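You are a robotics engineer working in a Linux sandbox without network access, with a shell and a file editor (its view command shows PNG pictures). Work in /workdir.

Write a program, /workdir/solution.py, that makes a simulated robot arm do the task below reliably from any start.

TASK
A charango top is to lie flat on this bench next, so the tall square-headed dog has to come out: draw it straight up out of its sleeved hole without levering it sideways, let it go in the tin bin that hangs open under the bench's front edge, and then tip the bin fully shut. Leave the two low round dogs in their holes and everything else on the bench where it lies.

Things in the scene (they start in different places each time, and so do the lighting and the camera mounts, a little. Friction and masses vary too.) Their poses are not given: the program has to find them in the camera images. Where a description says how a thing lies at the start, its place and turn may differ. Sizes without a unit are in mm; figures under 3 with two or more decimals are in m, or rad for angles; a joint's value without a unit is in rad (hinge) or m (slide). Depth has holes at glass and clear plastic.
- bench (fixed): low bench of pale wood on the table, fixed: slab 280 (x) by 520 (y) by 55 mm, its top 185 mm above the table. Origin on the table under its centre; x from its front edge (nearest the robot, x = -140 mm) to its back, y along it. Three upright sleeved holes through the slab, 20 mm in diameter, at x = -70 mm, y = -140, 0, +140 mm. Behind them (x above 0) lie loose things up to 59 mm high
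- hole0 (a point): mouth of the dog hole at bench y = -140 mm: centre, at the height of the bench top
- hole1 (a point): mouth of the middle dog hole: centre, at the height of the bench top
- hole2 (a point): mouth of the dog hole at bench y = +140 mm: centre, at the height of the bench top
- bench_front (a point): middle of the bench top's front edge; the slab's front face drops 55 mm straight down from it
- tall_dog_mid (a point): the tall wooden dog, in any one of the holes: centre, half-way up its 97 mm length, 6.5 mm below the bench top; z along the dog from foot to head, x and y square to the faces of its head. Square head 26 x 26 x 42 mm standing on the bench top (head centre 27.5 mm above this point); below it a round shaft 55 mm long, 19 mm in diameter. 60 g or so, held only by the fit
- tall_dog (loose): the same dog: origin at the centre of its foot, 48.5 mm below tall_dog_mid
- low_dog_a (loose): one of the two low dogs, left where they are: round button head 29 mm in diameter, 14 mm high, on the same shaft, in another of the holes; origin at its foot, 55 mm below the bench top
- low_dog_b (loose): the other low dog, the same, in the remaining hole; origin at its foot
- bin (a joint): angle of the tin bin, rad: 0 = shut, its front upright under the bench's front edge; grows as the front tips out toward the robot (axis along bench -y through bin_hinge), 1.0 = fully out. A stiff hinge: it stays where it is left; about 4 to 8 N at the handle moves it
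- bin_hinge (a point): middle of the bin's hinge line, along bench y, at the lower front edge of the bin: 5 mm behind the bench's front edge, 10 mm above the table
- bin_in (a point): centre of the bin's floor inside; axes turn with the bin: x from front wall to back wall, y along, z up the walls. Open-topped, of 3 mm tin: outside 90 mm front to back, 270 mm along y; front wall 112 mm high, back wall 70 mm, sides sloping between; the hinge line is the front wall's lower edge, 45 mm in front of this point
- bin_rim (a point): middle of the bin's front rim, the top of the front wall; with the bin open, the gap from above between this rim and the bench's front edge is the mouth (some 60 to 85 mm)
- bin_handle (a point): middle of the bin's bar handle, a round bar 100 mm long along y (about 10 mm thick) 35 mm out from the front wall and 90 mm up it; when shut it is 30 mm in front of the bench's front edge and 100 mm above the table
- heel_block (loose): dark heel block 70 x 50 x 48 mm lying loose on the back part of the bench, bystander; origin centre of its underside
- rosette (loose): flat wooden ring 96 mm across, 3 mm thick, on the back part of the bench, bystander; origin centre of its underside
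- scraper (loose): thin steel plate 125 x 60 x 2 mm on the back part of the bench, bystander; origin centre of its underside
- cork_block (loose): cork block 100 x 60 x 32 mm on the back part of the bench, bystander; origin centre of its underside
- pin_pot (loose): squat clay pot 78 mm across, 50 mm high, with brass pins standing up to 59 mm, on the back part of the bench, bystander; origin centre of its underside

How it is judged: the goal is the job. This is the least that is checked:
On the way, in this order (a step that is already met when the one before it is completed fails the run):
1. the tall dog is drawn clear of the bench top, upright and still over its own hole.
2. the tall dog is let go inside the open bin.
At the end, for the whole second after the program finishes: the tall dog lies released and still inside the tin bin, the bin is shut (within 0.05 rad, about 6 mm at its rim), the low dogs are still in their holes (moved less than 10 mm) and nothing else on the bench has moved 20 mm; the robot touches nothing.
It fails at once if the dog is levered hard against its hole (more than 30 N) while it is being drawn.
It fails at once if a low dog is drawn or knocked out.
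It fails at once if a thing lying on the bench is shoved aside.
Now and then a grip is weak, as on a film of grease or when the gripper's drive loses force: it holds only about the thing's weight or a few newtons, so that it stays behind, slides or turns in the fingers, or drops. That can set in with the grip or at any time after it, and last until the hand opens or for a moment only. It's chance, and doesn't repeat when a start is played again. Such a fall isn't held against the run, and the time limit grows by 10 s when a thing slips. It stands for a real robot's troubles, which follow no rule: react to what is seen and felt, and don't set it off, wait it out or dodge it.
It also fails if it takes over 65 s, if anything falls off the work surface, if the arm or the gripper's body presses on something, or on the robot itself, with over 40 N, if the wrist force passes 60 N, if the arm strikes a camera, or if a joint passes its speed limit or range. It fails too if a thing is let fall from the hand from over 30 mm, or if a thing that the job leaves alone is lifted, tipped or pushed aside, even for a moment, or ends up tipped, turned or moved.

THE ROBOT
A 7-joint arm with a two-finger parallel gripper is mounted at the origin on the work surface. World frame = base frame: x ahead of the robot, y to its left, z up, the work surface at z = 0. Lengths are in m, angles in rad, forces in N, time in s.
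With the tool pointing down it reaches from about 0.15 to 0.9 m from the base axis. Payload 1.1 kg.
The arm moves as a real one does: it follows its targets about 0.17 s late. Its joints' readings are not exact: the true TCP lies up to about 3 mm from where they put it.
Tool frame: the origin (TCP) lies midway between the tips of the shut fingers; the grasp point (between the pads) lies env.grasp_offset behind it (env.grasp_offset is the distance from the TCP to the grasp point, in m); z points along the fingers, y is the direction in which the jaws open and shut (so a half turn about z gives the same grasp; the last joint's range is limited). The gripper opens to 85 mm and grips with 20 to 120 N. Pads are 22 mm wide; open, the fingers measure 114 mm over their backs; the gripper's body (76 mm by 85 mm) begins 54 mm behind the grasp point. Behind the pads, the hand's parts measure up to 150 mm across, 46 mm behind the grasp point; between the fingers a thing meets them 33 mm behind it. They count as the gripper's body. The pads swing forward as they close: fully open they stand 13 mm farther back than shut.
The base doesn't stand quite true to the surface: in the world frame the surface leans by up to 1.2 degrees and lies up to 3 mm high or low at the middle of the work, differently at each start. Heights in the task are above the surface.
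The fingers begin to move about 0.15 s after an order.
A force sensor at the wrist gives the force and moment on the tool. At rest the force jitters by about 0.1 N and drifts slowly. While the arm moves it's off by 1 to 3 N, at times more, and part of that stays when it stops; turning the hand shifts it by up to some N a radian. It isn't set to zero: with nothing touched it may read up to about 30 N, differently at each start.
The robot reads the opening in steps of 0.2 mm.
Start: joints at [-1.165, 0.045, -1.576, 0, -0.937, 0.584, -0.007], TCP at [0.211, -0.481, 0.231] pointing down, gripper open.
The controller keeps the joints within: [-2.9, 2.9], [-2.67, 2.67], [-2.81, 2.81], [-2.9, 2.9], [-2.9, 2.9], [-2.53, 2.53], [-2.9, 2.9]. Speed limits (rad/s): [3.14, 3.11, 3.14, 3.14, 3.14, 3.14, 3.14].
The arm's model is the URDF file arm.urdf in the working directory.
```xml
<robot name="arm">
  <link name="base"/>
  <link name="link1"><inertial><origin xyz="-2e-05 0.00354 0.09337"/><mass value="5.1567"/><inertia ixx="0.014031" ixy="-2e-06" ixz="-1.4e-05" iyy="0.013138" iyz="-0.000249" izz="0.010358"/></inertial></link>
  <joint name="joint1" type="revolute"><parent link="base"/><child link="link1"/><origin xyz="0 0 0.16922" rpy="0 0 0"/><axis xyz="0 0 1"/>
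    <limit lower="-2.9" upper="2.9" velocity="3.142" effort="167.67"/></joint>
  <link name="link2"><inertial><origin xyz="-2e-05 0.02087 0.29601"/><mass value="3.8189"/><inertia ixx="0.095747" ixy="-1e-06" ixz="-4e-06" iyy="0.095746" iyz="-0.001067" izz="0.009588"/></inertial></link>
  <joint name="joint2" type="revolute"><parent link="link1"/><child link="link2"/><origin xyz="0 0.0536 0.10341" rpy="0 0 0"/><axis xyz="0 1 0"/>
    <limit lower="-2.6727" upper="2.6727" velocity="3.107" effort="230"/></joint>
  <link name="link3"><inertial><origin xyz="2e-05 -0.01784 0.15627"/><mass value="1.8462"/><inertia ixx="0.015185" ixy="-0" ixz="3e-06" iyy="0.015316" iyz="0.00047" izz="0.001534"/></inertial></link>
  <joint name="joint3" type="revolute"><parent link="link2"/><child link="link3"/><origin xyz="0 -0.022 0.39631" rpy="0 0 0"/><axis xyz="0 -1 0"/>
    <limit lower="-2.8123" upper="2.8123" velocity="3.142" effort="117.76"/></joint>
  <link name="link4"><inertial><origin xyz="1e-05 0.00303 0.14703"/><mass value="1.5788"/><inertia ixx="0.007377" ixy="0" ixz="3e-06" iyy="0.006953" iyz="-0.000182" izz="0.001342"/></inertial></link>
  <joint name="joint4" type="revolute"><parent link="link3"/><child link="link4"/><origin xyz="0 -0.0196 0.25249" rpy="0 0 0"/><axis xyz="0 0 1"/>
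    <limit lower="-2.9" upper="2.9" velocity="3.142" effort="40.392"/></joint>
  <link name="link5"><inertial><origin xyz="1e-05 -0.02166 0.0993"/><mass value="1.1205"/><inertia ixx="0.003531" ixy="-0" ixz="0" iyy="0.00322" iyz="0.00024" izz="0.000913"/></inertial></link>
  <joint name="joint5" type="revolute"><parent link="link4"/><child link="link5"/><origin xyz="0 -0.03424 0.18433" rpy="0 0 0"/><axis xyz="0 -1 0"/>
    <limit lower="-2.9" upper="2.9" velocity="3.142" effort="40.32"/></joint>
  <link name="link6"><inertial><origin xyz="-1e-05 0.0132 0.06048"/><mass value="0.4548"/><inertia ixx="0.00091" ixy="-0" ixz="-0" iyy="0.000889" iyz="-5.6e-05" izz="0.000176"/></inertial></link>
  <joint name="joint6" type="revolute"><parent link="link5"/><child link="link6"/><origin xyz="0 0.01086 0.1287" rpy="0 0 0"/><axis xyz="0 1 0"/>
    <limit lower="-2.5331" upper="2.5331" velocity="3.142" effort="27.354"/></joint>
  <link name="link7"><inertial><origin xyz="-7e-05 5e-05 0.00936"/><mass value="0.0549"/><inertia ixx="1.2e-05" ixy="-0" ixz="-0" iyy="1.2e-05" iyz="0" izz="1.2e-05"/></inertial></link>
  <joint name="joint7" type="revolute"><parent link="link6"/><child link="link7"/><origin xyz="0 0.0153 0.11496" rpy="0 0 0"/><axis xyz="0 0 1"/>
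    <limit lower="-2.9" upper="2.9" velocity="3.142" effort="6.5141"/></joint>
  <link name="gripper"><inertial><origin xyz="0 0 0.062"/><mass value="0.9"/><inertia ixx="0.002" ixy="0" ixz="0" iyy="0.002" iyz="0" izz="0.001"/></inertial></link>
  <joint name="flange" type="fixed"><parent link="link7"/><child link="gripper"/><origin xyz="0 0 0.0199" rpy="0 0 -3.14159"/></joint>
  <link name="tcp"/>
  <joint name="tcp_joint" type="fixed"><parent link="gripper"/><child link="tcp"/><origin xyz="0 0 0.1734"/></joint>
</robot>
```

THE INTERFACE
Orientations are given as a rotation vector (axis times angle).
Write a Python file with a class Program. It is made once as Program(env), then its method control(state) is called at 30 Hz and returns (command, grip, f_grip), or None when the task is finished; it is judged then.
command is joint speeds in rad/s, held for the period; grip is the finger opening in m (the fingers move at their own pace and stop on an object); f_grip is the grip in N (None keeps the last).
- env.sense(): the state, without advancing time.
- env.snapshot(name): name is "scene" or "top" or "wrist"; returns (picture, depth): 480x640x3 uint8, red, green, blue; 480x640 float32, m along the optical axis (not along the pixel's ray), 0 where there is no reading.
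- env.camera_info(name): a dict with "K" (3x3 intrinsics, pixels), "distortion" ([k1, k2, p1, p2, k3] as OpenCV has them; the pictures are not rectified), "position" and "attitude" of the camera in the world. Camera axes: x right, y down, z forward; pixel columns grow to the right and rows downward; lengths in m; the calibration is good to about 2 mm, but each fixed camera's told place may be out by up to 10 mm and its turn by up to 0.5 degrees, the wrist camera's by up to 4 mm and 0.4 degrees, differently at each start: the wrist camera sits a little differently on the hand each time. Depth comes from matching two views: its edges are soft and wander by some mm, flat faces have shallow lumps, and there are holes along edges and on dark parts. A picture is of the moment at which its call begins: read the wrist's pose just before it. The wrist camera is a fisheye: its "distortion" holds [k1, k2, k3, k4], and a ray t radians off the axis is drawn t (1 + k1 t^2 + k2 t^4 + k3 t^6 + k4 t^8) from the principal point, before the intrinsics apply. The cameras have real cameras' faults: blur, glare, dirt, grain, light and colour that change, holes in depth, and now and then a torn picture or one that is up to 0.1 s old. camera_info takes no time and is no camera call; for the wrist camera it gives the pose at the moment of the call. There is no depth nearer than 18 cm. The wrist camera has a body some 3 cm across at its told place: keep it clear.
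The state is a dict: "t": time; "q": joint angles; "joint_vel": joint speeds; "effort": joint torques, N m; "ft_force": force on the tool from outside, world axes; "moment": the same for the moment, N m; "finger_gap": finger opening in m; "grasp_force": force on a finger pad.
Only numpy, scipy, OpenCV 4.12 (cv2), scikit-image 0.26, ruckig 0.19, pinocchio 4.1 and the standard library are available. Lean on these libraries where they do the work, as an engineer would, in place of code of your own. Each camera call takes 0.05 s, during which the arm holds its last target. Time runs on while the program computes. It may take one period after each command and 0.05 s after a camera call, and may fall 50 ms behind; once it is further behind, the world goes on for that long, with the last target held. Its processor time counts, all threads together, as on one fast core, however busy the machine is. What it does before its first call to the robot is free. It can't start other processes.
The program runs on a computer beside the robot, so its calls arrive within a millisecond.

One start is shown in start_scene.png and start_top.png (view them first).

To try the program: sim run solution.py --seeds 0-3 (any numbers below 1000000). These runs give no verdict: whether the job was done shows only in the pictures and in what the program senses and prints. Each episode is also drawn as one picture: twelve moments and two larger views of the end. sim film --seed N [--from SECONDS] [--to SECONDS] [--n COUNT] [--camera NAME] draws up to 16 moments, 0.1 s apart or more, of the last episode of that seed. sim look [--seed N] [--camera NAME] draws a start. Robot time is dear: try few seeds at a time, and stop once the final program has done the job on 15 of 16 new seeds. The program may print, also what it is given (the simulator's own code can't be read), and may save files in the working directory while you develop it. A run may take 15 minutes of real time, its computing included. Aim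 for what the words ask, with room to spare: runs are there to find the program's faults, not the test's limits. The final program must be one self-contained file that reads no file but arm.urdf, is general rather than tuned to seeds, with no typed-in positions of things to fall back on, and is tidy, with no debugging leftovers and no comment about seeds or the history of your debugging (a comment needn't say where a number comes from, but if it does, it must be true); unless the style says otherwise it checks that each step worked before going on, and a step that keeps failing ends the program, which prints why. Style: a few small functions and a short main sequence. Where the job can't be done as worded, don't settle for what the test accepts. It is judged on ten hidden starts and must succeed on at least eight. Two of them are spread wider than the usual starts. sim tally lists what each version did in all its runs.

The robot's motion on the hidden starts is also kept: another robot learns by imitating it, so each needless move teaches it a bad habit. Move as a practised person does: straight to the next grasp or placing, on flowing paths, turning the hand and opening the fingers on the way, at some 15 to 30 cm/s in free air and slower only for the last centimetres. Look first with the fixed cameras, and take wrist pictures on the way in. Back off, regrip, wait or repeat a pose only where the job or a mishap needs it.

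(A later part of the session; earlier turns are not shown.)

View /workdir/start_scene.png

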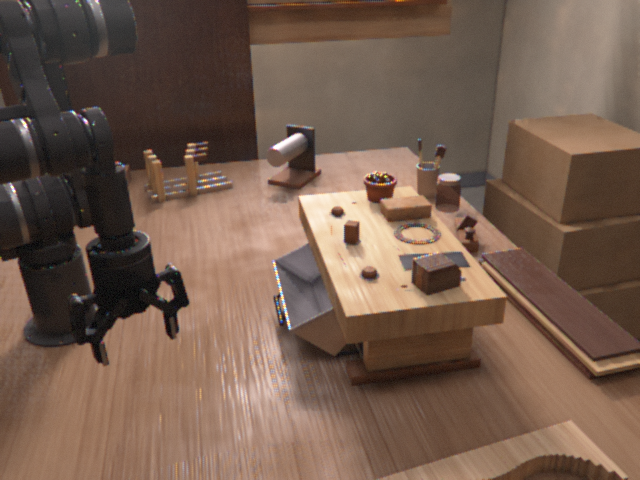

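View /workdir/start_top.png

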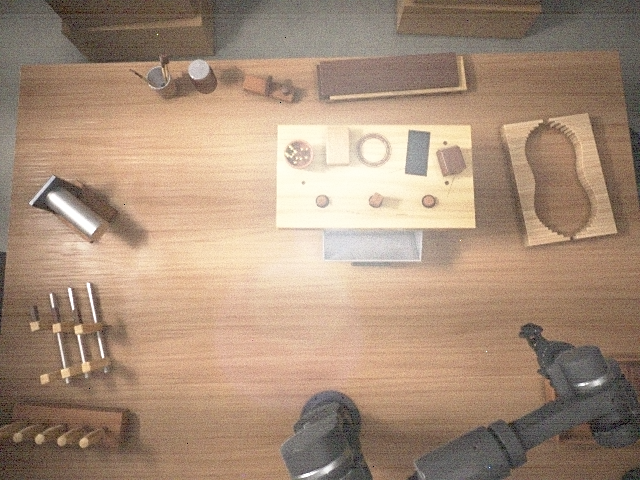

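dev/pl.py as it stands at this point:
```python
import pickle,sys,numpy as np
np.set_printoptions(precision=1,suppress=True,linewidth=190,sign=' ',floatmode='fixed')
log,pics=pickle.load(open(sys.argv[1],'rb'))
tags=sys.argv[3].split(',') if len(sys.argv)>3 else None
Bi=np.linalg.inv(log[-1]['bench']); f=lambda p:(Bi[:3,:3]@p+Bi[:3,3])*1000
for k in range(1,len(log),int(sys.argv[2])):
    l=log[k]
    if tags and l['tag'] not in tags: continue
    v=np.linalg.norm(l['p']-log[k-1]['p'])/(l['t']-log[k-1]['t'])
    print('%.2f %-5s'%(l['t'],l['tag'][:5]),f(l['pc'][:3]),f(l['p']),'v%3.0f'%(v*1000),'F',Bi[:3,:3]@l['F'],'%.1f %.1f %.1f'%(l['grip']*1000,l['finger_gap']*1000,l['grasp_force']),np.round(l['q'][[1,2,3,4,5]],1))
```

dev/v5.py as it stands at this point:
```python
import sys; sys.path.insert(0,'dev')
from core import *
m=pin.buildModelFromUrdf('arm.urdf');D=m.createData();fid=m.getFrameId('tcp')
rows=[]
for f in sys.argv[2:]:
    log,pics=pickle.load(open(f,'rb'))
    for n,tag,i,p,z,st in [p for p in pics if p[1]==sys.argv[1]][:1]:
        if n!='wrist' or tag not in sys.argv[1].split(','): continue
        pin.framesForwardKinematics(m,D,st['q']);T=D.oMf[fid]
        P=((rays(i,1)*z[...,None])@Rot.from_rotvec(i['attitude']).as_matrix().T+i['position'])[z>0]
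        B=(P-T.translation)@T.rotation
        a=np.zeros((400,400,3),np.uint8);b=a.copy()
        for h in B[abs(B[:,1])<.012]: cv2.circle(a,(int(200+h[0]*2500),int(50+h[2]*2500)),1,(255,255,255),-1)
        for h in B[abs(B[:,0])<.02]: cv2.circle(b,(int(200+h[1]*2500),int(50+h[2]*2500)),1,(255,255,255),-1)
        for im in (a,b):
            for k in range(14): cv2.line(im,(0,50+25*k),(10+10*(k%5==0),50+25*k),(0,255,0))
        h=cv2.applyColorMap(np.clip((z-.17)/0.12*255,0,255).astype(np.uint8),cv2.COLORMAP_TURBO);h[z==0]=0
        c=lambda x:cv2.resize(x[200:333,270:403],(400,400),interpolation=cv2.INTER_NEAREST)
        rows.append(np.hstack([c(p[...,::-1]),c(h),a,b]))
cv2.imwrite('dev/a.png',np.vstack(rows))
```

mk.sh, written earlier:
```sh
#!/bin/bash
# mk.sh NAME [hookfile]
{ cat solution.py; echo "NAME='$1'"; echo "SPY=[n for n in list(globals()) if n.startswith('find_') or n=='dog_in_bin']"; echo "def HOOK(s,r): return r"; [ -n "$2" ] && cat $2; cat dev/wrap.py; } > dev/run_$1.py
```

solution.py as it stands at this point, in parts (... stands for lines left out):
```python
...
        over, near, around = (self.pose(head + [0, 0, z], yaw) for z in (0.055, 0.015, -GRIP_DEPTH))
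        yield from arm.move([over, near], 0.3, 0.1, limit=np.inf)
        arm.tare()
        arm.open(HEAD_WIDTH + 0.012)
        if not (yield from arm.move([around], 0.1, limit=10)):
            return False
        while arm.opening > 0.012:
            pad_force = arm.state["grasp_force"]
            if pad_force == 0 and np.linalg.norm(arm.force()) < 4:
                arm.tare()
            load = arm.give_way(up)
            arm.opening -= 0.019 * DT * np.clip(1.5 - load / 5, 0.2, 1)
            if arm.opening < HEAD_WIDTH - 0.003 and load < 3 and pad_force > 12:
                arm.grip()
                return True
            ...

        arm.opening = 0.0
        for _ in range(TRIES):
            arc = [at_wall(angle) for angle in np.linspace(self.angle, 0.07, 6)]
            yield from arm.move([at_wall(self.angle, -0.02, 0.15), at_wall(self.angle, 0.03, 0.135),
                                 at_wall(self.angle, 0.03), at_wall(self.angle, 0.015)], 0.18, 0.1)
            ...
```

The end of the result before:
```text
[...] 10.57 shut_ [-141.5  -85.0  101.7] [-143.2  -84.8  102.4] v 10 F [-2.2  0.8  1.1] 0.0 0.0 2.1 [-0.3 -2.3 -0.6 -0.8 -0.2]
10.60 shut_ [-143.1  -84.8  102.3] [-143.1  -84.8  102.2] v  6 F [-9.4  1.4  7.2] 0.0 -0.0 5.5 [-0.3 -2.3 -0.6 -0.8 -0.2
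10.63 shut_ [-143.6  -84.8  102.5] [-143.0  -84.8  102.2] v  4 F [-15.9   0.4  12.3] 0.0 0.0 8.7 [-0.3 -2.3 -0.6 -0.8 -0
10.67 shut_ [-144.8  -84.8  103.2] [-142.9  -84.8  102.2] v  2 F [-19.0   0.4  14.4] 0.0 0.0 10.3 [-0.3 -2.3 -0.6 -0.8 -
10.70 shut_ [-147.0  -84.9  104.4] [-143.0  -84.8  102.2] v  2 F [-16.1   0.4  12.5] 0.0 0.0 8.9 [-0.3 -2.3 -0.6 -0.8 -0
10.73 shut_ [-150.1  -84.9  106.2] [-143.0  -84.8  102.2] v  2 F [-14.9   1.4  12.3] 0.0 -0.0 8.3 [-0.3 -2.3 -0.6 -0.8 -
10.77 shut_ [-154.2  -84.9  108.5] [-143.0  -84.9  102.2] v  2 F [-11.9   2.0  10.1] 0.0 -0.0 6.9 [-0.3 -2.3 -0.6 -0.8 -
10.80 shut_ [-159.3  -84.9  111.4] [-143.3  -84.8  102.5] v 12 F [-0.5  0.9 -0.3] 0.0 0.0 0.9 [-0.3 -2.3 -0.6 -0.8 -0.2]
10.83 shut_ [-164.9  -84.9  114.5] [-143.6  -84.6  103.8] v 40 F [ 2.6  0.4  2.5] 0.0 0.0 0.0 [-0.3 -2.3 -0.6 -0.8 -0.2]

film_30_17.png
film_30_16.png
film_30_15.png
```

```bash
cd /workdir; python - <<'E'
s=open('solution.py').read()
s=s.replace('''        arm.open(HEAD_WIDTH + 0.012)
        if not (yield from arm.move([around], 0.1, limit=10)):
            return False
''','''        arm.plan([around], 0.1)
        for short, opening in ((GRIP_DEPTH - 0.005, 0.05), (1e-5, HEAD_WIDTH + 0.01)):
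            arm.open(opening)
            if not (yield from arm.run(short, limit=12)):
                return False
''')
s=s.replace("arm.opening -= 0.019 * DT * np.clip(1.5 - load / 5, 0.2, 1)","arm.opening -= 0.013 * DT * np.clip(1.5 - load / 4, 0.2, 1)")
s=s.replace("while arm.opening > 0.012:","while arm.opening > 0.016:").replace("HEAD_WIDTH - 0.003 and load","HEAD_WIDTH - 0.002 and load")
s=s.replace("np.linspace(self.angle, 0.07, 6)","np.linspace(self.angle, 0.09, 6)")
open('solution.py','w').write(s)
E
cat > dev/h1.py <<'E'
def HOOK(s,r):
    """inject one loss of the dog; the kind is picked from the sensor's zero"""
    if r is None: return r
    l=s.log[-1]
    if not hasattr(s,'kind'):
        s.kind=KINDS.get(s.hole[1].round(2) , None) if isinstance(KINDS,dict) else KINDS[int(np.random.default_rng().integers(len(KINDS)))]
        s.t0=None; print('FAULT',s.kind)
    p=s.bench.actInv(l['p']); k=s.kind
    if s.t0 is None and s.arm.carrying:
        if (k[0]=='z' and p[2]>k[1]) or (k[0]=='x' and p[0]<k[1]) or (k[0]=='d' and p[0]<-.15 and p[2]<k[1]): s.t0=l['t']; print('inject',l['t'],p)
    if s.t0 is not None and l['t']-s.t0<k[2]: return r[0],0.029,r[2]
    return r
E
t(){ (echo "KINDS=[$2]"; cat dev/h1.py) > dev/h_$1.py; dev/mk.sh $1 dev/h_$1.py; sim run dev/run_$1.py --seeds $3; }
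t f1 "('z',.19,.65)" 20; t f2 "('z',.262,.3)" 21; t f3 "('x',-.072,.3)" 22-23; t f4 "('d',.27,.3)" 24
```

```text
seed 20: ran (20.35 s, 0.05 s of it while the program computed)
  peaks (forces smoothed over 0.04 s; joint_speed as a share of its limit): {'wrist_N': 19.61, 'joint_speed': 0.4}
  printed:
      find_bin_angle 0.6600000000000007
    FAULT ('z', 0.19, 0.65)
    inject 4.3833 [-0.0695 -0.1392  0.1963]
    The dog is neither in the hand nor in the bin; looking for it.
    The dog is neither in the hand nor in the bin; looking for it.
      find_foot 0.06800000000000002
      dog_in_bin True
      find_bin_angle 0.020000000000000157
    The dog is in the bin and the bin is shut.
    data/f1_1360.pkl
    sight_head 0.1 (2,1) | grip_head 1.8 (7,17) | draw 4.4 (2,15) | sight_head 5.3 (1,1) | grip_head 5.5 (3,4) | draw 7.4 (5,9) | sight_head 8.1 (2,1) | grip_head 9.0 (4,14) | draw 11.8 (6,16) | stow_dog 12.8 (2,3) | shut_bin 15.7 (17,13) | main 19.0 (2,3)
seed 20 drawn, picture: /workdir/pics/film_31_20.png
1 run
seed 21: ran (12.47 s, 0.1 s of it while the program computed)
  peaks (forces smoothed over 0.04 s; joint_speed as a share of its limit): {'wrist_N': 17.15, 'joint_speed': 0.43}
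  printed:
      find_bin_angle 0.6800000000000007
    FAULT ('z', 0.262, 0.3)
    inject 6.2333 [-0.0696  0.1406  0.2641]
      dog_in_bin True
      find_bin_angle 0.05000000000000018
    The dog is in the bin and the bin is shut.
    data/f2_411.pkl
    sight_head 0.1 (2,1) | grip_head 3.0 (2,2) | draw 5.2 (3,7) | stow_dog 6.2 (2,2) | shut_bin 8.0 (15,12) | main 11.1 (2,3)
seed 21 drawn, picture: /workdir/pics/film_32_21.png
1 run
seed 22: ran (12.03 s, 0.18 s of it while the program computed)
  peaks (forces smoothed over 0.04 s; joint_speed as a share of its limit): {'wrist_N': 16.63, 'joint_speed': 0.33}
  printed:
      find_bin_angle 0.6600000000000007
    FAULT ('x', -0.072, 0.3)
    inject 5.7667 [-0.073  -0.1377  0.289 ]
      dog_in_bin True
      find_bin_angle 0.020000000000000157
    The dog is in the bin and the bin is shut.
    data/f3_11313.pkl
    sight_head 0.1 (2,2) | grip_head 2.1 (7,17) | draw 4.5 (5,15) | stow_dog 5.5 (2,3) | shut_bin 7.4 (15,12) | main 10.7 (1,3)
seed 23: ran (12.77 s, 0.1 s of it while the program computed)
  peaks (forces smoothed over 0.04 s; joint_speed as a share of its limit): {'wrist_N': 24.74, 'joint_speed': 0.3}
  printed:
      find_bin_angle 0.7700000000000008
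    FAULT ('x', -0.072, 0.3)
    inject 6.1667 [-0.073   0.1408  0.289 ]
      dog_in_bin True
      find_bin_angle 0.020000000000000157
    The dog is in the bin and the bin is shut.
    data/f3_959.pkl
    sight_head 0.1 (3,2) | grip_head 2.6 (9,6) | draw 4.9 (4,10) | stow_dog 5.9 (2,2) | shut_bin 7.8 (21,18) | main 11.4 (2,3)
seed 22 drawn, picture: /workdir/pics/film_34_22.png
seed 23 drawn, picture: /workdir/pics/film_34_23.png
2 run
seed 24: ran (12.59 s, 0.14 s of it while the program computed)
  peaks (forces smoothed over 0.04 s; joint_speed as a share of its limit): {'wrist_N': 18.81, 'joint_speed': 0.44}
  printed:
      find_bin_angle 0.6800000000000007
    FAULT ('d', 0.27, 0.3)
    inject 6.875 [-0.1722 -0.0017  0.2665]
      find_foot 0.065
      dog_in_bin True
      find_bin_angle 0.030000000000000165
    The dog is in the bin and the bin is shut.
    data/f4_2769.pkl
    sight_head 0.1 (3,2) | grip_head 2.6 (13,14) | draw 5.0 (3,2) | stow_dog 6.0 (2,2) | shut_bin 8.0 (17,14) | main 11.2 (2,4)
seed 24 drawn, picture: /workdir/pics/film_35_24.png
1 run
```

View /workdir/pics/film_32_21.png

```bash
cd /workdir; python dev/pl.py data/f1_1360.pkl 2 | sed -n 45,150p | cut -c1-115; python dev/pl.py data/f4_2769.pkl 1 grip_head | tail -48 | cut -c1-115;  python dev/v5.py stow_dog data/f2_411.pkl data/f3_11313.pkl data/f3_959.pkl; python - <<'E'
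import pickle,cv2,numpy as np
r=[]
for f in ['f2_411','f3_11313','f3_959','f4_2769','c_2730','c_2132']:
    log,pics=pickle.load(open(f'/workdir/data/{f}.pkl','rb'))
    p=[p for p in pics if p[1]=='stow_dog'][-1]
    r.append(cv2.resize(p[3][130:330,190:450,::-1],None,fx=2,fy=2))
cv2.imwrite('/workdir/dev/a.png',np.vstack([np.hstack(r[:3]),np.hstack(r[3:])]))
E
```

View /workdir/dev/a.png

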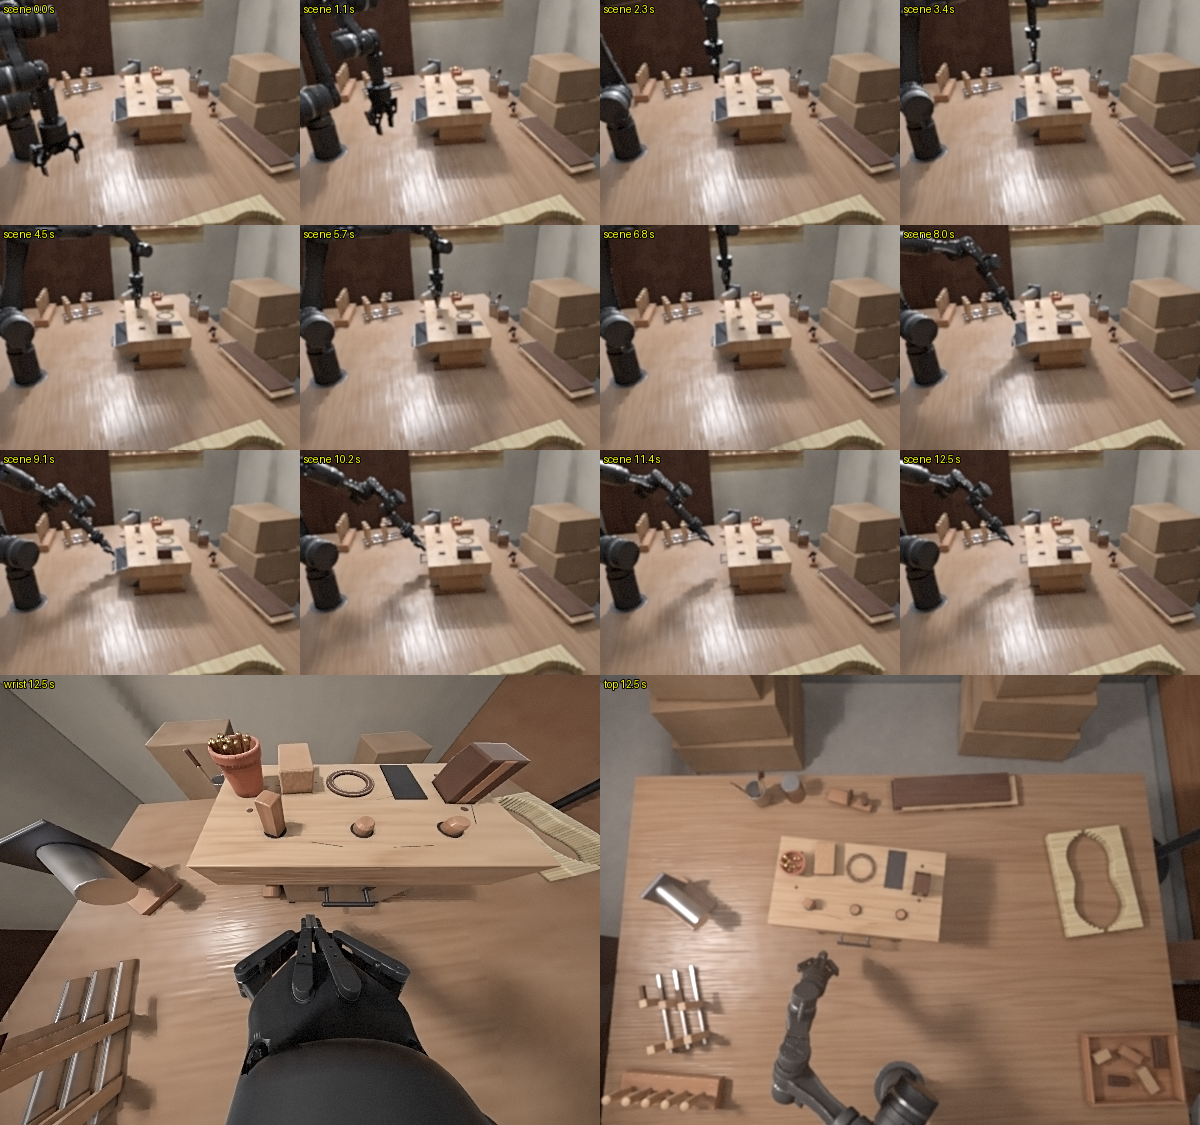

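```text
3.22 grip_ [ -69.8 -140.4  195.6] [ -69.9 -140.5  197.4] v 22 F [ 0.0  0.0  0.0] 33.8 36.0 0.0 [ 0.3 -1.4 -0.0 -0.8
3.28 grip_ [ -69.8 -140.4  195.6] [ -69.6 -140.6  196.9] v  7 F [ 0.0  0.0  0.0] 33.0 35.3 0.0 [ 0.3 -1.4 -0.0 -0.8
3.35 grip_ [ -69.8 -140.4  195.6] [ -69.3 -140.7  196.9] v  3 F [ 0.0  0.0  0.0] 32.1 34.5 0.0 [ 0.3 -1.4 -0.0 -0.8
3.42 grip_ [ -69.8 -140.4  195.6] [ -69.2 -140.7  196.8] v  1 F [ 0.0  0.0  0.0] 31.2 33.6 0.0 [ 0.3 -1.4 -0.0 -0.8
3.48 grip_ [ -69.8 -140.4  195.6] [ -69.2 -140.7  196.8] v  1 F [ 0.0  0.0  0.0] 30.4 32.7 0.0 [ 0.3 -1.4 -0.0 -0.8
3.55 grip_ [ -69.8 -140.4  195.6] [ -69.3 -140.7  196.7] v  4 F [ 0.0  0.0  0.0] 29.5 31.9 0.0 [ 0.3 -1.4 -0.0 -0.8
3.62 grip_ [ -69.8 -140.4  195.6] [ -69.3 -140.7  196.6] v  1 F [ 0.0  0.0  0.0] 28.6 31.0 0.0 [ 0.3 -1.4 -0.0 -0.8
3.68 grip_ [ -69.8 -140.4  195.6] [ -69.3 -140.7  196.6] v  0 F [ 0.0  0.0  0.0] 27.8 30.2 0.0 [ 0.3 -1.4 -0.0 -0.8
3.75 grip_ [ -69.8 -140.4  195.6] [ -69.4 -140.6  196.5] v  2 F [ 0.1 -0.2  0.1] 26.9 29.3 0.1 [ 0.3 -1.4 -0.0 -0.8
3.82 grip_ [ -69.8 -140.5  195.6] [ -69.3 -140.5  196.5] v  0 F [ 0.2 -0.4  0.1] 26.0 28.2 0.1 [ 0.3 -1.4 -0.0 -0.8
3.88 grip_ [ -69.8 -140.4  195.6] [ -69.3 -140.4  196.5] v  2 F [-0.4  1.2  1.3] 25.2 27.4 0.8 [ 0.3 -1.4 -0.0 -0.8
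3.95 grip_ [ -70.0 -140.2  195.6] [ -69.3 -140.1  196.5] v  5 F [-3.3  3.6  5.1] 24.7 26.8 2.5 [ 0.3 -1.4 -0.0 -0.8
4.02 grip_ [ -70.3 -139.9  195.6] [ -69.2 -139.8  196.5] v  4 F [-5.2  4.3  5.6] 24.5 25.9 9.9 [ 0.3 -1.4 -0.0 -0.8
4.08 grip_ [ -70.6 -139.6  195.6] [ -69.2 -139.7  196.5] v  1 F [-5.5  4.1  8.2] 24.3 25.7 19.6 [ 0.3 -1.4 -0.0 -0.
4.15 grip_ [ -71.0 -139.4  195.6] [ -69.2 -139.7  196.5] v  1 F [-5.2  3.1 10.8] 24.2 25.7 19.8 [ 0.3 -1.4 -0.0 -0.
4.22 grip_ [ -71.3 -139.2  195.6] [ -69.2 -139.7  196.5] v  2 F [-4.7  2.3 13.5] 24.0 25.7 20.1 [ 0.3 -1.4 -0.0 -0.
4.28 grip_ [ -71.6 -139.1  195.6] [ -69.3 -139.7  196.4] v  1 F [-4.4  1.8 15.9] 23.7 25.7 20.4 [ 0.3 -1.4 -0.0 -0.
4.35 grip_ [ -71.9 -139.0  195.6] [ -69.3 -139.6  196.4] v  1 F [-3.1  1.2 15.7] 23.3 25.7 20.3 [ 0.3 -1.4 -0.0 -0.
4.42 draw  [ -72.0 -139.0  196.2] [ -69.3 -139.7  196.5] v  3 F [-1.5  0.6 15.1] 0.0 25.3 49.3 [ 0.3 -1.4 -0.0 -0.8
4.48 draw  [ -72.2 -138.9  199.9] [ -69.3 -139.6  196.5] v  1 F [-1.2  0.7 14.6] 0.0 25.3 49.0 [ 0.3 -1.4 -0.0 -0.8
4.55 draw  [ -72.2 -138.8  205.8] [ -69.5 -139.6  196.3] v  9 F [-0.2  0.8  0.3] 0.0 26.8 0.0 [ 0.3 -1.4 -0.0 -0.8 
4.62 draw  [ -72.2 -138.8  211.8] [ -69.9 -139.4  196.1] v  2 F [ 0.3  0.1 -0.9] 0.0 28.9 0.0 [ 0.3 -1.4 -0.0 -0.8 
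4.68 draw  [ -72.2 -138.8  217.8] [ -71.1 -138.9  197.5] v 44 F [ 0.7  0.1 -1.2] 0.0 29.1 0.0 [ 0.3 -1.4 -0.0 -0.8 
4.75 draw  [ -72.2 -138.7  223.8] [ -73.0 -138.0  201.6] v 78 F [ 0.1 -0.3 -1.5] 0.0 29.1 0.5 [ 0.3 -1.4 -0.0 -0.8 
4.82 draw  [ -72.2 -138.7  229.8] [ -72.8 -138.0  208.6] v110 F [ 0.5 -0.1 -0.8] 0.0 29.1 0.1 [ 0.2 -1.4 -0.0 -0.8 
4.88 draw  [ -72.2 -138.7  235.8] [ -72.1 -138.2  216.4] v118 F [ 0.0  0.1 -0.3] 0.0 29.1 0.0 [ 0.2 -1.4 -0.0 -0.8 
4.95 draw  [ -72.2 -138.7  241.8] [ -71.6 -138.3  223.9] v111 F [-0.3  0.3 -0.1] 0.0 29.1 0.0 [ 0.2 -1.4 -0.0 -0.8 
5.02 draw  [ -72.2 -138.6  247.8] [ -71.4 -138.3  230.7] v100 F [ 0.1  0.2  0.2] 0.0 29.1 0.0 [ 0.2 -1.4 -0.0 -0.8 
5.08 draw  [ -72.1 -138.6  253.8] [ -71.4 -138.2  237.0] v 95 F [-0.1 -0.1 -0.4] 0.0 29.1 0.0 [ 0.2 -1.4 -0.0 -0.8 
5.15 draw  [ -72.1 -138.6  259.8] [ -71.4 -138.2  243.2] v 92 F [ 0.7  0.2 -0.3] 0.0 29.1 0.0 [ 0.2 -1.4 -0.0 -0.8 
5.22 draw  [ -72.1 -138.6  265.8] [ -71.5 -138.4  249.2] v 91 F [-0.3 -0.2  0.5] 0.0 27.6 0.0 [ 0.2 -1.4 -0.0 -0.8 
5.28 draw  [ -72.1 -138.6  271.8] [ -71.6 -138.5  255.3] v 90 F [-0.2 -0.3 -0.3] 0.0 18.2 0.0 [ 0.2 -1.3 -0.0 -0.8 
5.45 sight [ -72.0 -138.6  277.7] [ -71.3 -138.8  269.1] v 81 F [-0.0 -0.1  0.5] 50.0 0.0 0.0 [ 0.2 -1.3 -0.0 -0.8 
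5.52 grip_ [ -71.8 -138.7  285.5] [ -71.4 -138.7  271.9] v 39 F [-0.1 -0.0 -0.1] 50.0 0.0 0.0 [ 0.2 -1.3 -0.0 -0.8 
5.63 grip_ [ -69.9 -139.1  280.5] [ -71.9 -138.6  277.6] v 55 F [ 0.0  0.1  0.1] 50.0 8.3 0.0 [ 0.2 -1.3 -0.0 -0.8 
5.70 grip_ [ -69.5 -139.2  265.9] [ -71.5 -138.7  281.6] v 61 F [-0.8  0.1  0.6] 50.0 18.2 0.0 [ 0.2 -1.3 -0.0 -0.8
5.77 grip_ [ -69.4 -139.2  253.6] [ -70.9 -139.0  283.0] v  7 F [-0.8  0.3 -0.1] 50.0 28.2 0.0 [ 0.2 -1.3 -0.0 -0.8
5.83 grip_ [ -69.3 -139.2  245.3] [ -69.6 -139.5  280.2] v 74 F [ 0.0 -0.0  1.3] 50.0 38.3 0.0 [ 0.2 -1.3 -0.0 -0.8
5.90 grip_ [ -69.3 -139.2  239.0] [ -68.4 -139.9  270.8] v162 F [-0.4 -0.8 -0.2] 50.0 48.1 0.0 [ 0.2 -1.3 -0.0 -0.8
5.97 grip_ [ -69.3 -139.3  232.4] [ -69.1 -139.5  258.8] v179 F [-0.7 -0.3 -1.6] 50.0 50.1 0.0 [ 0.2 -1.3 -0.0 -0.8
6.03 grip_ [ -69.3 -139.3  225.8] [ -69.8 -139.1  248.3] v147 F [-1.2 -0.7 -2.1] 50.0 50.1 0.0 [ 0.2 -1.4 -0.0 -0.8
6.10 grip_ [ -69.3 -139.3  219.1] [ -69.8 -139.1  240.0] v119 F [-0.5 -0.0 -2.2] 36.0 50.1 0.0 [ 0.2 -1.4 -0.0 -0.7
6.17 grip_ [ -69.3 -139.3  212.4] [ -69.4 -139.2  232.9] v104 F [-0.0 -0.4 -0.7] 36.0 50.1 0.0 [ 0.2 -1.4 -0.0 -0.7
6.23 grip_ [ -69.3 -139.3  205.8] [ -69.1 -139.3  226.1] v101 F [ 0.1 -0.3 -0.8] 36.0 50.1 0.0 [ 0.2 -1.4 -0.0 -0.7
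6.30 grip_ [ -69.3 -139.3  199.4] [ -68.9 -139.3  219.4] v102 F [-0.9 -0.1 -1.0] 36.0 44.1 0.0 [ 0.2 -1.4 -0.0 -0.7
6.37 grip_ [ -69.3 -139.3  195.9] [ -68.8 -139.2  212.6] v103 F [-0.7  0.0 -1.0] 36.0 36.4 0.0 [ 0.2 -1.4 -0.0 -0.7
6.43 grip_ [ -69.3 -139.3  195.5] [ -68.9 -139.2  206.0] v 96 F [-0.7 -0.9 -1.4] 36.0 36.0 0.0 [ 0.3 -1.4 -0.0 -0.7
6.50 grip_ [ -69.3 -139.3  195.5] [ -69.2 -139.0  200.8] v 72 F [ 0.0  0.0  0.0] 35.1 36.0 0.0 [ 0.3 -1.4 -0.0 -0.7
6.57 grip_ [ -69.3 -139.3  195.5] [ -69.4 -139.0  197.8] v 36 F [ 0.0  0.0  0.0] 34.3 36.0 0.0 [ 0.3 -1.4 -0.0 -0.7
6.63 grip_ [ -69.3 -139.3  195.5] [ -69.1 -139.0  196.8] v 11 F [ 0.0  0.0  0.0] 33.4 35.7 0.0 [ 0.3 -1.4 -0.0 -0.7
6.70 grip_ [ -69.3 -139.3  195.5] [ -68.8 -139.3  196.7] v  7 F [ 0.0  0.0  0.0] 32.5 34.9 0.0 [ 0.3 -1.4 -0.0 -0.7
6.77 grip_ [ -69.3 -139.3  195.5] [ -68.7 -139.6  196.7] v  4 F [ 0.0  0.0  0.0] 31.7 34.0 0.0 [ 0.3 -1.4 -0.0 -0.7
6.83 grip_ [ -69.3 -139.3  195.5] [ -68.7 -139.6  196.6] v  1 F [ 0.0  0.0  0.0] 30.8 33.2 0.0 [ 0.3 -1.4 -0.0 -0.7
6.90 grip_ [ -69.3 -139.3  195.5] [ -68.7 -139.6  196.5] v  2 F [ 0.0  0.0  0.0] 29.9 32.3 0.0 [ 0.3 -1.4 -0.0 -0.7
6.97 grip_ [ -69.3 -139.3  195.5] [ -68.8 -139.6  196.4] v  3 F [ 0.0  0.0  0.0] 29.1 31.5 0.0 [ 0.3 -1.4 -0.0 -0.7
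7.03 grip_ [ -69.3 -139.3  195.5] [ -68.8 -139.6  196.4] v  1 F [ 0.0  0.0  0.0] 28.2 30.6 0.0 [ 0.3 -1.4 -0.0 -0.7
7.10 grip_ [ -69.3 -139.3  195.5] [ -68.9 -139.6  196.4] v  0 F [ 0.0  0.0  0.0] 27.3 29.7 0.0 [ 0.3 -1.4 -0.0 -0.7
7.17 grip_ [ -69.3 -139.3  195.5] [ -68.9 -139.6  196.3] v  1 F [ 0.0  0.0  0.0] 26.5 28.9 0.0 [ 0.3 -1.4 -0.0 -0.7
7.23 grip_ [ -69.3 -139.3  195.5] [ -68.9 -139.5  196.3] v  1 F [-0.0  0.2  0.1] 25.6 27.8 0.1 [ 0.3 -1.4 -0.0 -0.7
7.30 grip_ [ -69.3 -139.3  195.5] [ -68.9 -139.5  196.3] v  1 F [ 0.0  0.0  0.2] 24.7 27.0 0.1 [ 0.3 -1.4 -0.0 -0.7
7.37 grip_ [ -69.4 -139.2  195.5] [ -68.9 -139.4  196.4] v  4 F [-1.6  2.1  2.4] 23.9 26.1 1.3 [ 0.3 -1.4 -0.0 -0.7
7.43 draw  [ -69.5 -139.1  195.5] [ -68.8 -139.2  196.4] v  3 F [-2.2  1.8  3.1] 0.0 25.7 19.5 [ 0.3 -1.4 -0.0 -0.7
7.50 draw  [ -69.8 -138.9  197.5] [ -68.8 -139.3  196.4] v  1 F [-3.5  2.5  7.5] 0.0 25.3 46.7 [ 0.3 -1.4 -0.0 -0.7
7.57 draw  [ -70.1 -138.7  202.7] [ -68.8 -139.3  196.4] v  1 F [-3.8  2.5  9.0] 0.0 25.3 48.5 [ 0.3 -1.4 -0.0 -0.7
7.63 draw  [ -70.3 -138.6  208.7] [ -68.8 -139.2  196.3] v  4 F [-1.3  1.9  1.9] 0.0 25.3 49.7 [ 0.3 -1.4 -0.0 -0.7
7.70 draw  [ -70.3 -138.5  214.7] [ -69.2 -139.1  196.3] v 12 F [ 0.3  0.1 -1.6] 0.0 25.9 15.0 [ 0.3 -1.4 -0.0 -0.7
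7.77 draw  [ -70.3 -138.5  220.7] [ -70.3 -138.7  198.7] v 54 F [ 0.3 -0.9 -0.8] 0.0 26.1 2.4 [ 0.3 -1.4 -0.0 -0.7 
7.83 draw  [ -70.2 -138.5  226.7] [ -70.4 -138.7  204.9] v102 F [ 0.7  0.1 -0.5] 0.0 26.1 1.5 [ 0.3 -1.4 -0.0 -0.7 
7.90 draw  [ -70.2 -138.5  232.7] [ -70.3 -138.8  212.6] v116 F [-0.2  0.3  0.1] 0.0 25.9 0.9 [ 0.2 -1.4 -0.0 -0.7 
7.97 draw  [ -70.2 -138.4  238.7] [ -70.0 -139.0  220.2] v113 F [-0.3  0.9 -0.0] 0.0 25.9 1.7 [ 0.2 -1.4 -0.0 -0.7 
8.03 draw  [ -70.2 -138.4  244.7] [ -69.9 -139.1  227.1] v103 F [ 0.1  0.3  0.1] 0.0 24.2 0.0 [ 0.2 -1.4 -0.0 -0.7 
8.10 sight [ -70.2 -138.4  250.6] [ -69.8 -139.2  233.7] v 96 F [-0.2  0.0  0.5] 50.0 13.5 0.0 [ 0.2 -1.4 -0.0 -0.7
8.27 sight [ -70.2 -138.4  257.5] [ -69.4 -139.4  246.5] v 48 F [ 0.1 -0.0  0.0] 50.0 0.0 0.0 [ 0.2 -1.4 -0.0 -0.7 
8.33 sight [ -70.1 -138.5  267.2] [ -70.0 -139.2  249.1] v 42 F [-0.1  0.3 -0.1] 50.0 0.0 0.0 [ 0.2 -1.4 -0.0 -0.7 
8.45 sight [ -70.0 -138.6  279.7] [ -70.6 -138.9  258.0] v 85 F [ 0.1 -0.1  0.0] 50.0 13.3 0.0 [ 0.2 -1.4 -0.0 -0.7
8.52 sight [ -69.9 -138.7  294.1] [ -70.1 -139.1  264.4] v 96 F [ 0.3  0.3 -1.0] 50.0 23.3 0.0 [ 0.2 -1.3 -0.0 -0.7
8.58 sight [ -69.7 -138.8  308.4] [ -70.5 -138.9  272.3] v130 F [-0.7 -0.5 -1.4] 50.0 33.2 0.0 [ 0.2 -1.3 -0.0 -0.7
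8.70 sight [ -69.6 -138.9  321.0] [ -70.0 -139.3  292.7] v183 F [-0.4 -0.2 -0.2] 50.0 49.4 0.0 [ 0.2 -1.3 -0.0 -0.7
8.77 sight [ -69.5 -139.0  330.4] [ -69.3 -139.6  303.3] v150 F [-0.4 -0.6 -0.6] 50.0 50.1 0.0 [ 0.2 -1.3 -0.0 -0.7
8.83 sight [ -69.4 -139.0  336.6] [ -69.5 -139.6  312.8] v142 F [-1.3  0.9  0.0] 50.0 50.1 0.0 [ 0.2 -1.3 -0.0 -0.8
8.90 sight [ -69.4 -139.0  339.6] [ -69.4 -139.6  322.2] v139 F [-1.0  0.5  0.8] 50.0 50.1 0.0 [ 0.2 -1.2 -0.0 -0.8
8.97 sight [ -69.4 -139.0  340.1] [ -69.1 -139.8  330.3] v114 F [-0.6  0.6  0.2] 50.0 50.1 0.0 [ 0.2 -1.2 -0.0 -0.8
9.13 grip_ [ -69.4 -139.0  339.8] [ -68.9 -139.7  339.8] v 47 F [ 0.1  0.1 -0.1] 50.0 50.1 0.0 [ 0.2 -1.2 -0.0 -0.8
9.20 grip_ [ -69.4 -139.1  337.7] [ -69.2 -139.5  340.2] v  8 F [ 0.2  0.4  0.0] 50.0 50.1 0.0 [ 0.2 -1.2 -0.0 -0.8
9.27 grip_ [ -69.4 -139.1  333.0] [ -69.2 -139.3  340.2] v  3 F [-0.0  0.5 -0.2] 50.0 50.1 0.0 [ 0.2 -1.2 -0.0 -0.8
9.33 grip_ [ -69.5 -139.3  325.7] [ -69.2 -139.2  340.2] v  1 F [-0.1  0.3  0.2] 50.0 50.1 0.0 [ 0.2 -1.2 -0.0 -0.8
9.40 grip_ [ -69.6 -139.4  315.8] [ -69.9 -138.9  338.8] v 38 F [-0.4  0.8  1.5] 50.0 50.1 0.0 [ 0.2 -1.2 -0.0 -0.8
9.47 grip_ [ -69.7 -139.6  303.9] [ -69.8 -138.9  334.1] v 81 F [-0.0  0.1  1.0] 50.0 50.1 0.0 [ 0.2 -1.2 -0.0 -0.7
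9.53 grip_ [ -69.9 -139.8  289.6] [ -69.6 -138.9  326.7] v122 F [ 0.4 -1.3  0.8] 50.0 50.1 0.0 [ 0.2 -1.2 -0.0 -0.7
9.60 grip_ [ -69.9 -139.9  273.8] [ -69.6 -138.9  317.0] v153 F [-0.1 -0.3  0.8] 50.0 50.1 0.0 [ 0.2 -1.3 -0.0 -0.7
9.67 grip_ [ -70.0 -140.0  259.8] [ -69.5 -138.8  305.6] v178 F [-0.5  0.1  1.0] 50.0 50.1 0.0 [ 0.2 -1.3 -0.0 -0.7
9.73 grip_ [ -70.0 -140.0  249.5] [ -69.6 -138.7  292.9] v191 F [-0.2 -0.0  0.9] 50.0 50.1 0.0 [ 0.2 -1.3 -0.0 -0.7
9.80 grip_ [ -70.0 -140.0  242.4] [ -69.8 -138.5  279.8] v198 F [ 0.0  0.0  0.0] 50.0 50.1 0.0 [ 0.2 -1.3 -0.0 -0.7
9.87 grip_ [ -70.0 -140.0  236.4] [ -70.1 -138.4  267.6] v176 F [ 0.9 -0.5 -1.4] 50.0 50.1 0.0 [ 0.2 -1.4 -0.0 -0.7
9.93 grip_ [ -70.0 -140.0  229.7] [ -70.2 -138.2  257.5] v143 F [ 0.6  0.3 -1.3] 50.0 50.1 0.0 [ 0.2 -1.4 -0.0 -0.7
10.00 grip_ [ -70.0 -140.0  223.0] [ -69.5 -138.6  249.0] v126 F [ 0.8  0.1 -0.5] 50.0 50.1 0.0 [ 0.2 -1.4 -0.0 -0.
10.07 grip_ [ -70.0 -140.0  216.4] [ -69.2 -139.2  240.8] v122 F [ 0.4 -0.1 -0.7] 36.0 50.1 0.0 [ 0.2 -1.4 -0.0 -0.
10.13 grip_ [ -70.0 -140.0  209.7] [ -69.2 -139.6  232.9] v120 F [ 0.4  0.1 -1.2] 36.0 50.1 0.0 [ 0.2 -1.4 -0.0 -0.
10.20 grip_ [ -70.0 -140.0  203.0] [ -69.4 -139.9  225.1] v116 F [ 0.7  0.0 -1.5] 36.0 50.1 0.0 [ 0.2 -1.4 -0.0 -0.
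10.27 grip_ [ -70.0 -140.0  197.5] [ -69.6 -140.2  217.6] v111 F [ 0.8 -0.2 -0.7] 36.0 44.1 0.0 [ 0.2 -1.4 -0.0 -0.
10.33 grip_ [ -70.0 -140.0  195.6] [ -69.6 -140.3  210.5] v107 F [ 1.1 -0.7 -0.6] 36.0 36.4 0.0 [ 0.2 -1.4 -0.0 -0.
10.40 grip_ [ -70.0 -140.0  195.5] [ -69.8 -140.2  204.1] v 91 F [ 0.0  0.0  0.0] 35.6 36.0 0.0 [ 0.2 -1.5 -0.0 -0.
10.47 grip_ [ -70.0 -140.0  195.5] [ -70.2 -140.0  199.5] v 59 F [ 0.0  0.0  0.0] 34.7 36.0 0.0 [ 0.2 -1.5 -0.0 -0.
10.53 grip_ [ -70.0 -140.0  195.5] [ -70.2 -140.0  197.4] v 24 F [ 0.0  0.0  0.0] 33.8 36.0 0.0 [ 0.2 -1.5 -0.0 -0.
10.60 grip_ [ -70.0 -140.0  195.5] [ -69.8 -140.2  196.9] v  7 F [ 0.0  0.0  0.0] 33.0 35.3 0.0 [ 0.2 -1.5 -0.0 -0.
10.67 grip_ [ -70.0 -140.0  195.5] [ -69.5 -140.3  196.9] v  4 F [ 0.0  0.0  0.0] 32.1 34.5 0.0 [ 0.2 -1.5 -0.0 -0.
3.44 grip_ [-69.8   0.2 219.0] [-70.3  -0.1 243.8] v117 F [ 0.1 -1.4 -0.5] 50.0 50.1 0.0 [ 0.3 -1.3  0.0 -0.8  0.7]
3.48 grip_ [-69.8   0.1 215.7] [-70.0  -0.1 240.0] v117 F [ 0.0 -1.3 -0.8] 36.0 50.1 0.0 [ 0.3 -1.3  0.0 -0.8  0.7]
3.51 grip_ [-69.9   0.1 212.3] [-69.8  -0.1 236.1] v117 F [ 0.0 -1.0 -1.1] 36.0 50.1 0.0 [ 0.3 -1.3  0.0 -0.8  0.7]
3.54 grip_ [-69.9   0.1 209.0] [-69.7  -0.1 232.3] v114 F [-0.4 -1.3 -0.8] 36.0 50.1 0.0 [ 0.3 -1.3  0.0 -0.8  0.7]
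3.58 grip_ [-69.9   0.1 205.7] [-69.6  -0.1 228.3] v118 F [ 0.4 -0.5 -1.1] 36.0 50.1 0.0 [ 0.3 -1.3  0.0 -0.8  0.7]
3.61 grip_ [-69.9   0.1 202.4] [-69.6  -0.1 224.5] v115 F [-0.0 -0.9 -0.7] 36.0 50.1 0.0 [ 0.3 -1.3  0.0 -0.8  0.7]
3.64 grip_ [-70.0   0.0 199.3] [-69.6  -0.2 220.8] v112 F [-0.0 -0.6 -1.2] 36.0 48.6 0.0 [ 0.3 -1.3  0.0 -0.8  0.7]
3.67 grip_ [-70.0   0.0 196.9] [-69.6  -0.3 217.0] v113 F [ 0.1  0.1 -1.4] 36.0 44.1 0.0 [ 0.3 -1.3  0.0 -0.8  0.7]
3.71 grip_ [-70.0   0.0 195.6] [-69.6  -0.2 213.4] v108 F [ 0.1 -0.7 -1.4] 36.0 39.2 0.0 [ 0.3 -1.4  0.0 -0.8  0.7]
3.74 grip_ [-70.0   0.0 195.1] [-69.6  -0.2 209.9] v106 F [-0.1 -0.4 -1.1] 36.0 36.4 0.0 [ 0.3 -1.4  0.0 -0.8  0.7]
3.77 grip_ [-70.0  -0.0 195.1] [-69.7  -0.2 206.5] v102 F [ 0.3 -0.3 -1.5] 36.0 36.0 0.0 [ 0.3 -1.4  0.0 -0.8  0.7]
3.81 grip_ [-70.0  -0.0 195.1] [-69.8  -0.2 203.4] v 91 F [ 0.0  0.0  0.0] 35.6 36.0 0.0 [ 0.3 -1.4  0.0 -0.8  0.7]
3.84 grip_ [-70.0  -0.0 195.1] [-70.1  -0.2 200.9] v 77 F [ 0.0  0.0  0.0] 35.1 36.0 0.0 [ 0.3 -1.4  0.0 -0.8  0.7]
3.88 grip_ [-70.0  -0.0 195.1] [-70.2  -0.2 198.9] v 59 F [ 0.0  0.0  0.0] 34.7 36.0 0.0 [ 0.3 -1.4  0.0 -0.8  0.7]
3.91 grip_ [-70.0  -0.0 195.1] [-70.2  -0.1 197.7] v 38 F [ 0.0  0.0  0.0] 34.3 36.0 0.0 [ 0.3 -1.4  0.0 -0.8  0.7]
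3.94 grip_ [-70.0  -0.0 195.1] [-70.2  -0.2 196.9] v 23 F [ 0.0  0.0  0.0] 33.8 36.0 0.0 [ 0.3 -1.4  0.0 -0.8  0.7]
3.98 grip_ [-70.0  -0.0 195.1] [-70.0  -0.1 196.5] v 13 F [ 0.0  0.0  0.0] 33.4 35.7 0.0 [ 0.3 -1.4  0.0 -0.8  0.7]
4.01 grip_ [-70.0  -0.0 195.1] [-69.8  -0.1 196.4] v  8 F [ 0.0  0.0  0.0] 33.0 35.3 0.0 [ 0.3 -1.4  0.0 -0.8  0.7]
4.04 grip_ [-70.0  -0.0 195.1] [-69.6  -0.0 196.4] v  6 F [ 0.0  0.0  0.0] 32.5 34.9 0.0 [ 0.3 -1.4  0.0 -0.8  0.7]
4.08 grip_ [-70.0  -0.0 195.1] [-69.5  -0.0 196.4] v  4 F [ 0.0  0.0  0.0] 32.1 34.5 0.0 [ 0.3 -1.4  0.0 -0.8  0.7]
4.11 grip_ [-70.0  -0.0 195.1] [-69.4   0.0 196.3] v  2 F [ 0.0  0.0  0.0] 31.7 34.0 0.0 [ 0.3 -1.4  0.0 -0.8  0.7]
4.14 grip_ [-70.0  -0.0 195.1] [-69.3  -0.0 196.4] v  3 F [ 0.0  0.0  0.0] 31.2 33.6 0.0 [ 0.3 -1.4  0.0 -0.8  0.7]
4.17 grip_ [-70.0  -0.0 195.1] [-69.3  -0.0 196.3] v  2 F [ 0.0  0.0  0.0] 30.8 33.2 0.0 [ 0.3 -1.4  0.0 -0.8  0.7]
4.21 grip_ [-70.0  -0.0 195.1] [-69.3  -0.0 196.3] v  1 F [ 0.0  0.0  0.0] 30.4 32.7 0.0 [ 0.3 -1.4  0.0 -0.8  0.7]
4.24 grip_ [-70.0  -0.0 195.1] [-69.4  -0.0 196.2] v  2 F [ 0.0  0.0  0.0] 29.9 32.3 0.0 [ 0.3 -1.4  0.0 -0.8  0.7]
4.28 grip_ [-70.0  -0.0 195.1] [-69.4  -0.0 196.2] v  2 F [-0.2 -0.2  0.2] 29.5 31.9 0.1 [ 0.3 -1.4  0.0 -0.8  0.7]
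4.31 grip_ [-70.0  -0.0 195.1] [-69.4  -0.0 196.2] v  1 F [-0.2 -0.2  0.2] 29.1 31.5 0.1 [ 0.3 -1.4  0.0 -0.8  0.7]
4.34 grip_ [-70.0  -0.0 195.1] [-69.5  -0.0 196.1] v  1 F [-0.2 -0.3  0.1] 28.6 31.0 0.1 [ 0.3 -1.4  0.0 -0.8  0.7]
4.38 grip_ [-70.0  -0.0 195.1] [-69.5  -0.0 196.1] v  1 F [-0.2 -0.4  0.7] 28.2 30.6 0.3 [ 0.3 -1.4  0.0 -0.8  0.7]
4.41 grip_ [-70.1  -0.1 195.1] [-69.5  -0.1 196.1] v  3 F [-1.6 -2.7  3.1] 27.9 30.2 1.5 [ 0.3 -1.4  0.0 -0.8  0.7]
4.44 grip_ [-70.2  -0.3 195.1] [-69.5  -0.2 196.2] v  2 F [-3.1 -5.3  6.2] 27.8 29.7 3.0 [ 0.3 -1.4  0.0 -0.8  0.7]
4.47 grip_ [-70.3  -0.6 195.1] [-69.5  -0.3 196.2] v  3 F [-4.6 -8.3  9.4] 27.7 29.3 4.6 [ 0.3 -1.4  0.0 -0.8  0.7]
4.51 grip_ [-70.5  -0.9 195.1] [-69.5  -0.4 196.3] v  3 F [ -6.1 -10.1  12.1] 27.6 28.9 5.8 [ 0.3 -1.4  0.0 -0.8  0
4.54 grip_ [-70.8  -1.2 195.1] [-69.6  -0.6 196.3] v  7 F [-6.8 -9.8 13.1] 27.5 28.5 5.9 [ 0.3 -1.4  0.0 -0.8  0.7]
4.58 grip_ [-71.0  -1.6 195.1] [-69.7  -0.7 196.3] v  5 F [ -6.9 -10.3  13.6] 27.5 28.2 6.2 [ 0.3 -1.4  0.0 -0.8  0
4.61 grip_ [-71.2  -1.9 195.1] [-69.7  -0.8 196.3] v  3 F [ -7.0 -10.0  13.5] 27.4 28.0 6.1 [ 0.3 -1.4  0.0 -0.8  0
4.64 grip_ [-71.5  -2.3 195.1] [-69.7  -0.8 196.3] v  1 F [ -7.4 -10.4  14.1] 27.3 27.8 6.3 [ 0.3 -1.4  0.0 -0.8  0
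4.67 grip_ [-71.7  -2.6 195.1] [-69.7  -0.9 196.3] v  2 F [-6.9 -9.7 13.4] 27.2 27.8 6.0 [ 0.3 -1.4  0.0 -0.8  0.7]
4.71 grip_ [-71.8  -2.8 195.1] [-69.8  -0.9 196.0] v 10 F [-2.9 -7.2  7.9] 27.1 27.6 4.0 [ 0.3 -1.4  0.0 -0.8  0.7]
4.74 grip_ [-71.8  -3.0 195.1] [-70.1  -1.0 195.6] v 15 F [-1.4 -4.9  5.0] 27.0 27.6 2.4 [ 0.3 -1.4  0.0 -0.8  0.7]
4.78 grip_ [-71.9  -3.1 195.1] [-70.5  -1.0 195.0] v 21 F [-0.8 -2.9  3.0] 26.7 27.4 1.4 [ 0.3 -1.4  0.0 -0.8  0.7]
4.81 grip_ [-71.9  -3.1 195.1] [-70.7  -1.0 194.4] v 18 F [-0.4 -1.5  1.4] 26.3 27.4 0.8 [ 0.3 -1.4  0.0 -0.8  0.7]
4.84 grip_ [-71.9  -3.2 195.1] [-71.0  -1.0 193.9] v 18 F [ 0.0 -1.2  1.3] 25.8 27.2 0.6 [ 0.3 -1.4  0.0 -0.8  0.7]
4.88 grip_ [-71.9  -3.2 195.1] [-71.4  -0.9 193.5] v 16 F [-0.2 -0.6  0.5] 25.4 27.2 0.4 [ 0.3 -1.4  0.0 -0.8  0.7]
4.91 grip_ [-71.9  -3.2 195.1] [-71.6  -0.9 193.1] v 13 F [-0.2 -0.2  0.0] 25.0 27.0 0.2 [ 0.3 -1.4  0.0 -0.8  0.7]
4.94 grip_ [-71.9  -3.2 195.1] [-71.7  -1.0 192.9] v  8 F [-0.1 -0.2  0.5] 24.5 26.8 0.2 [ 0.3 -1.4  0.0 -0.8  0.7]
4.97 grip_ [-71.9  -3.2 195.1] [-71.8  -1.2 192.9] v  6 F [-0.2 -0.1  0.4] 24.1 26.3 0.1 [ 0.3 -1.4  0.0 -0.8  0.7]
5.01 grip_ [-71.9  -3.2 195.1] [-71.9  -1.4 193.0] v  8 F [ 0.0  0.2 -0.3] 23.7 25.9 0.8 [ 0.3 -1.4  0.0 -0.8  0.7]
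Traceback (most recent call last):
  File "/workdir/dev/v5.py", line 20, in <module>
    cv2.imwrite('dev/a.png',np.vstack(rows))
                            ~~~~~~~~~^^^^^^
ValueError: need at least one array to concatenate
Traceback (most recent call last):
  File "<stdin>", line 5, in <module>
IndexError: list index out of range
```

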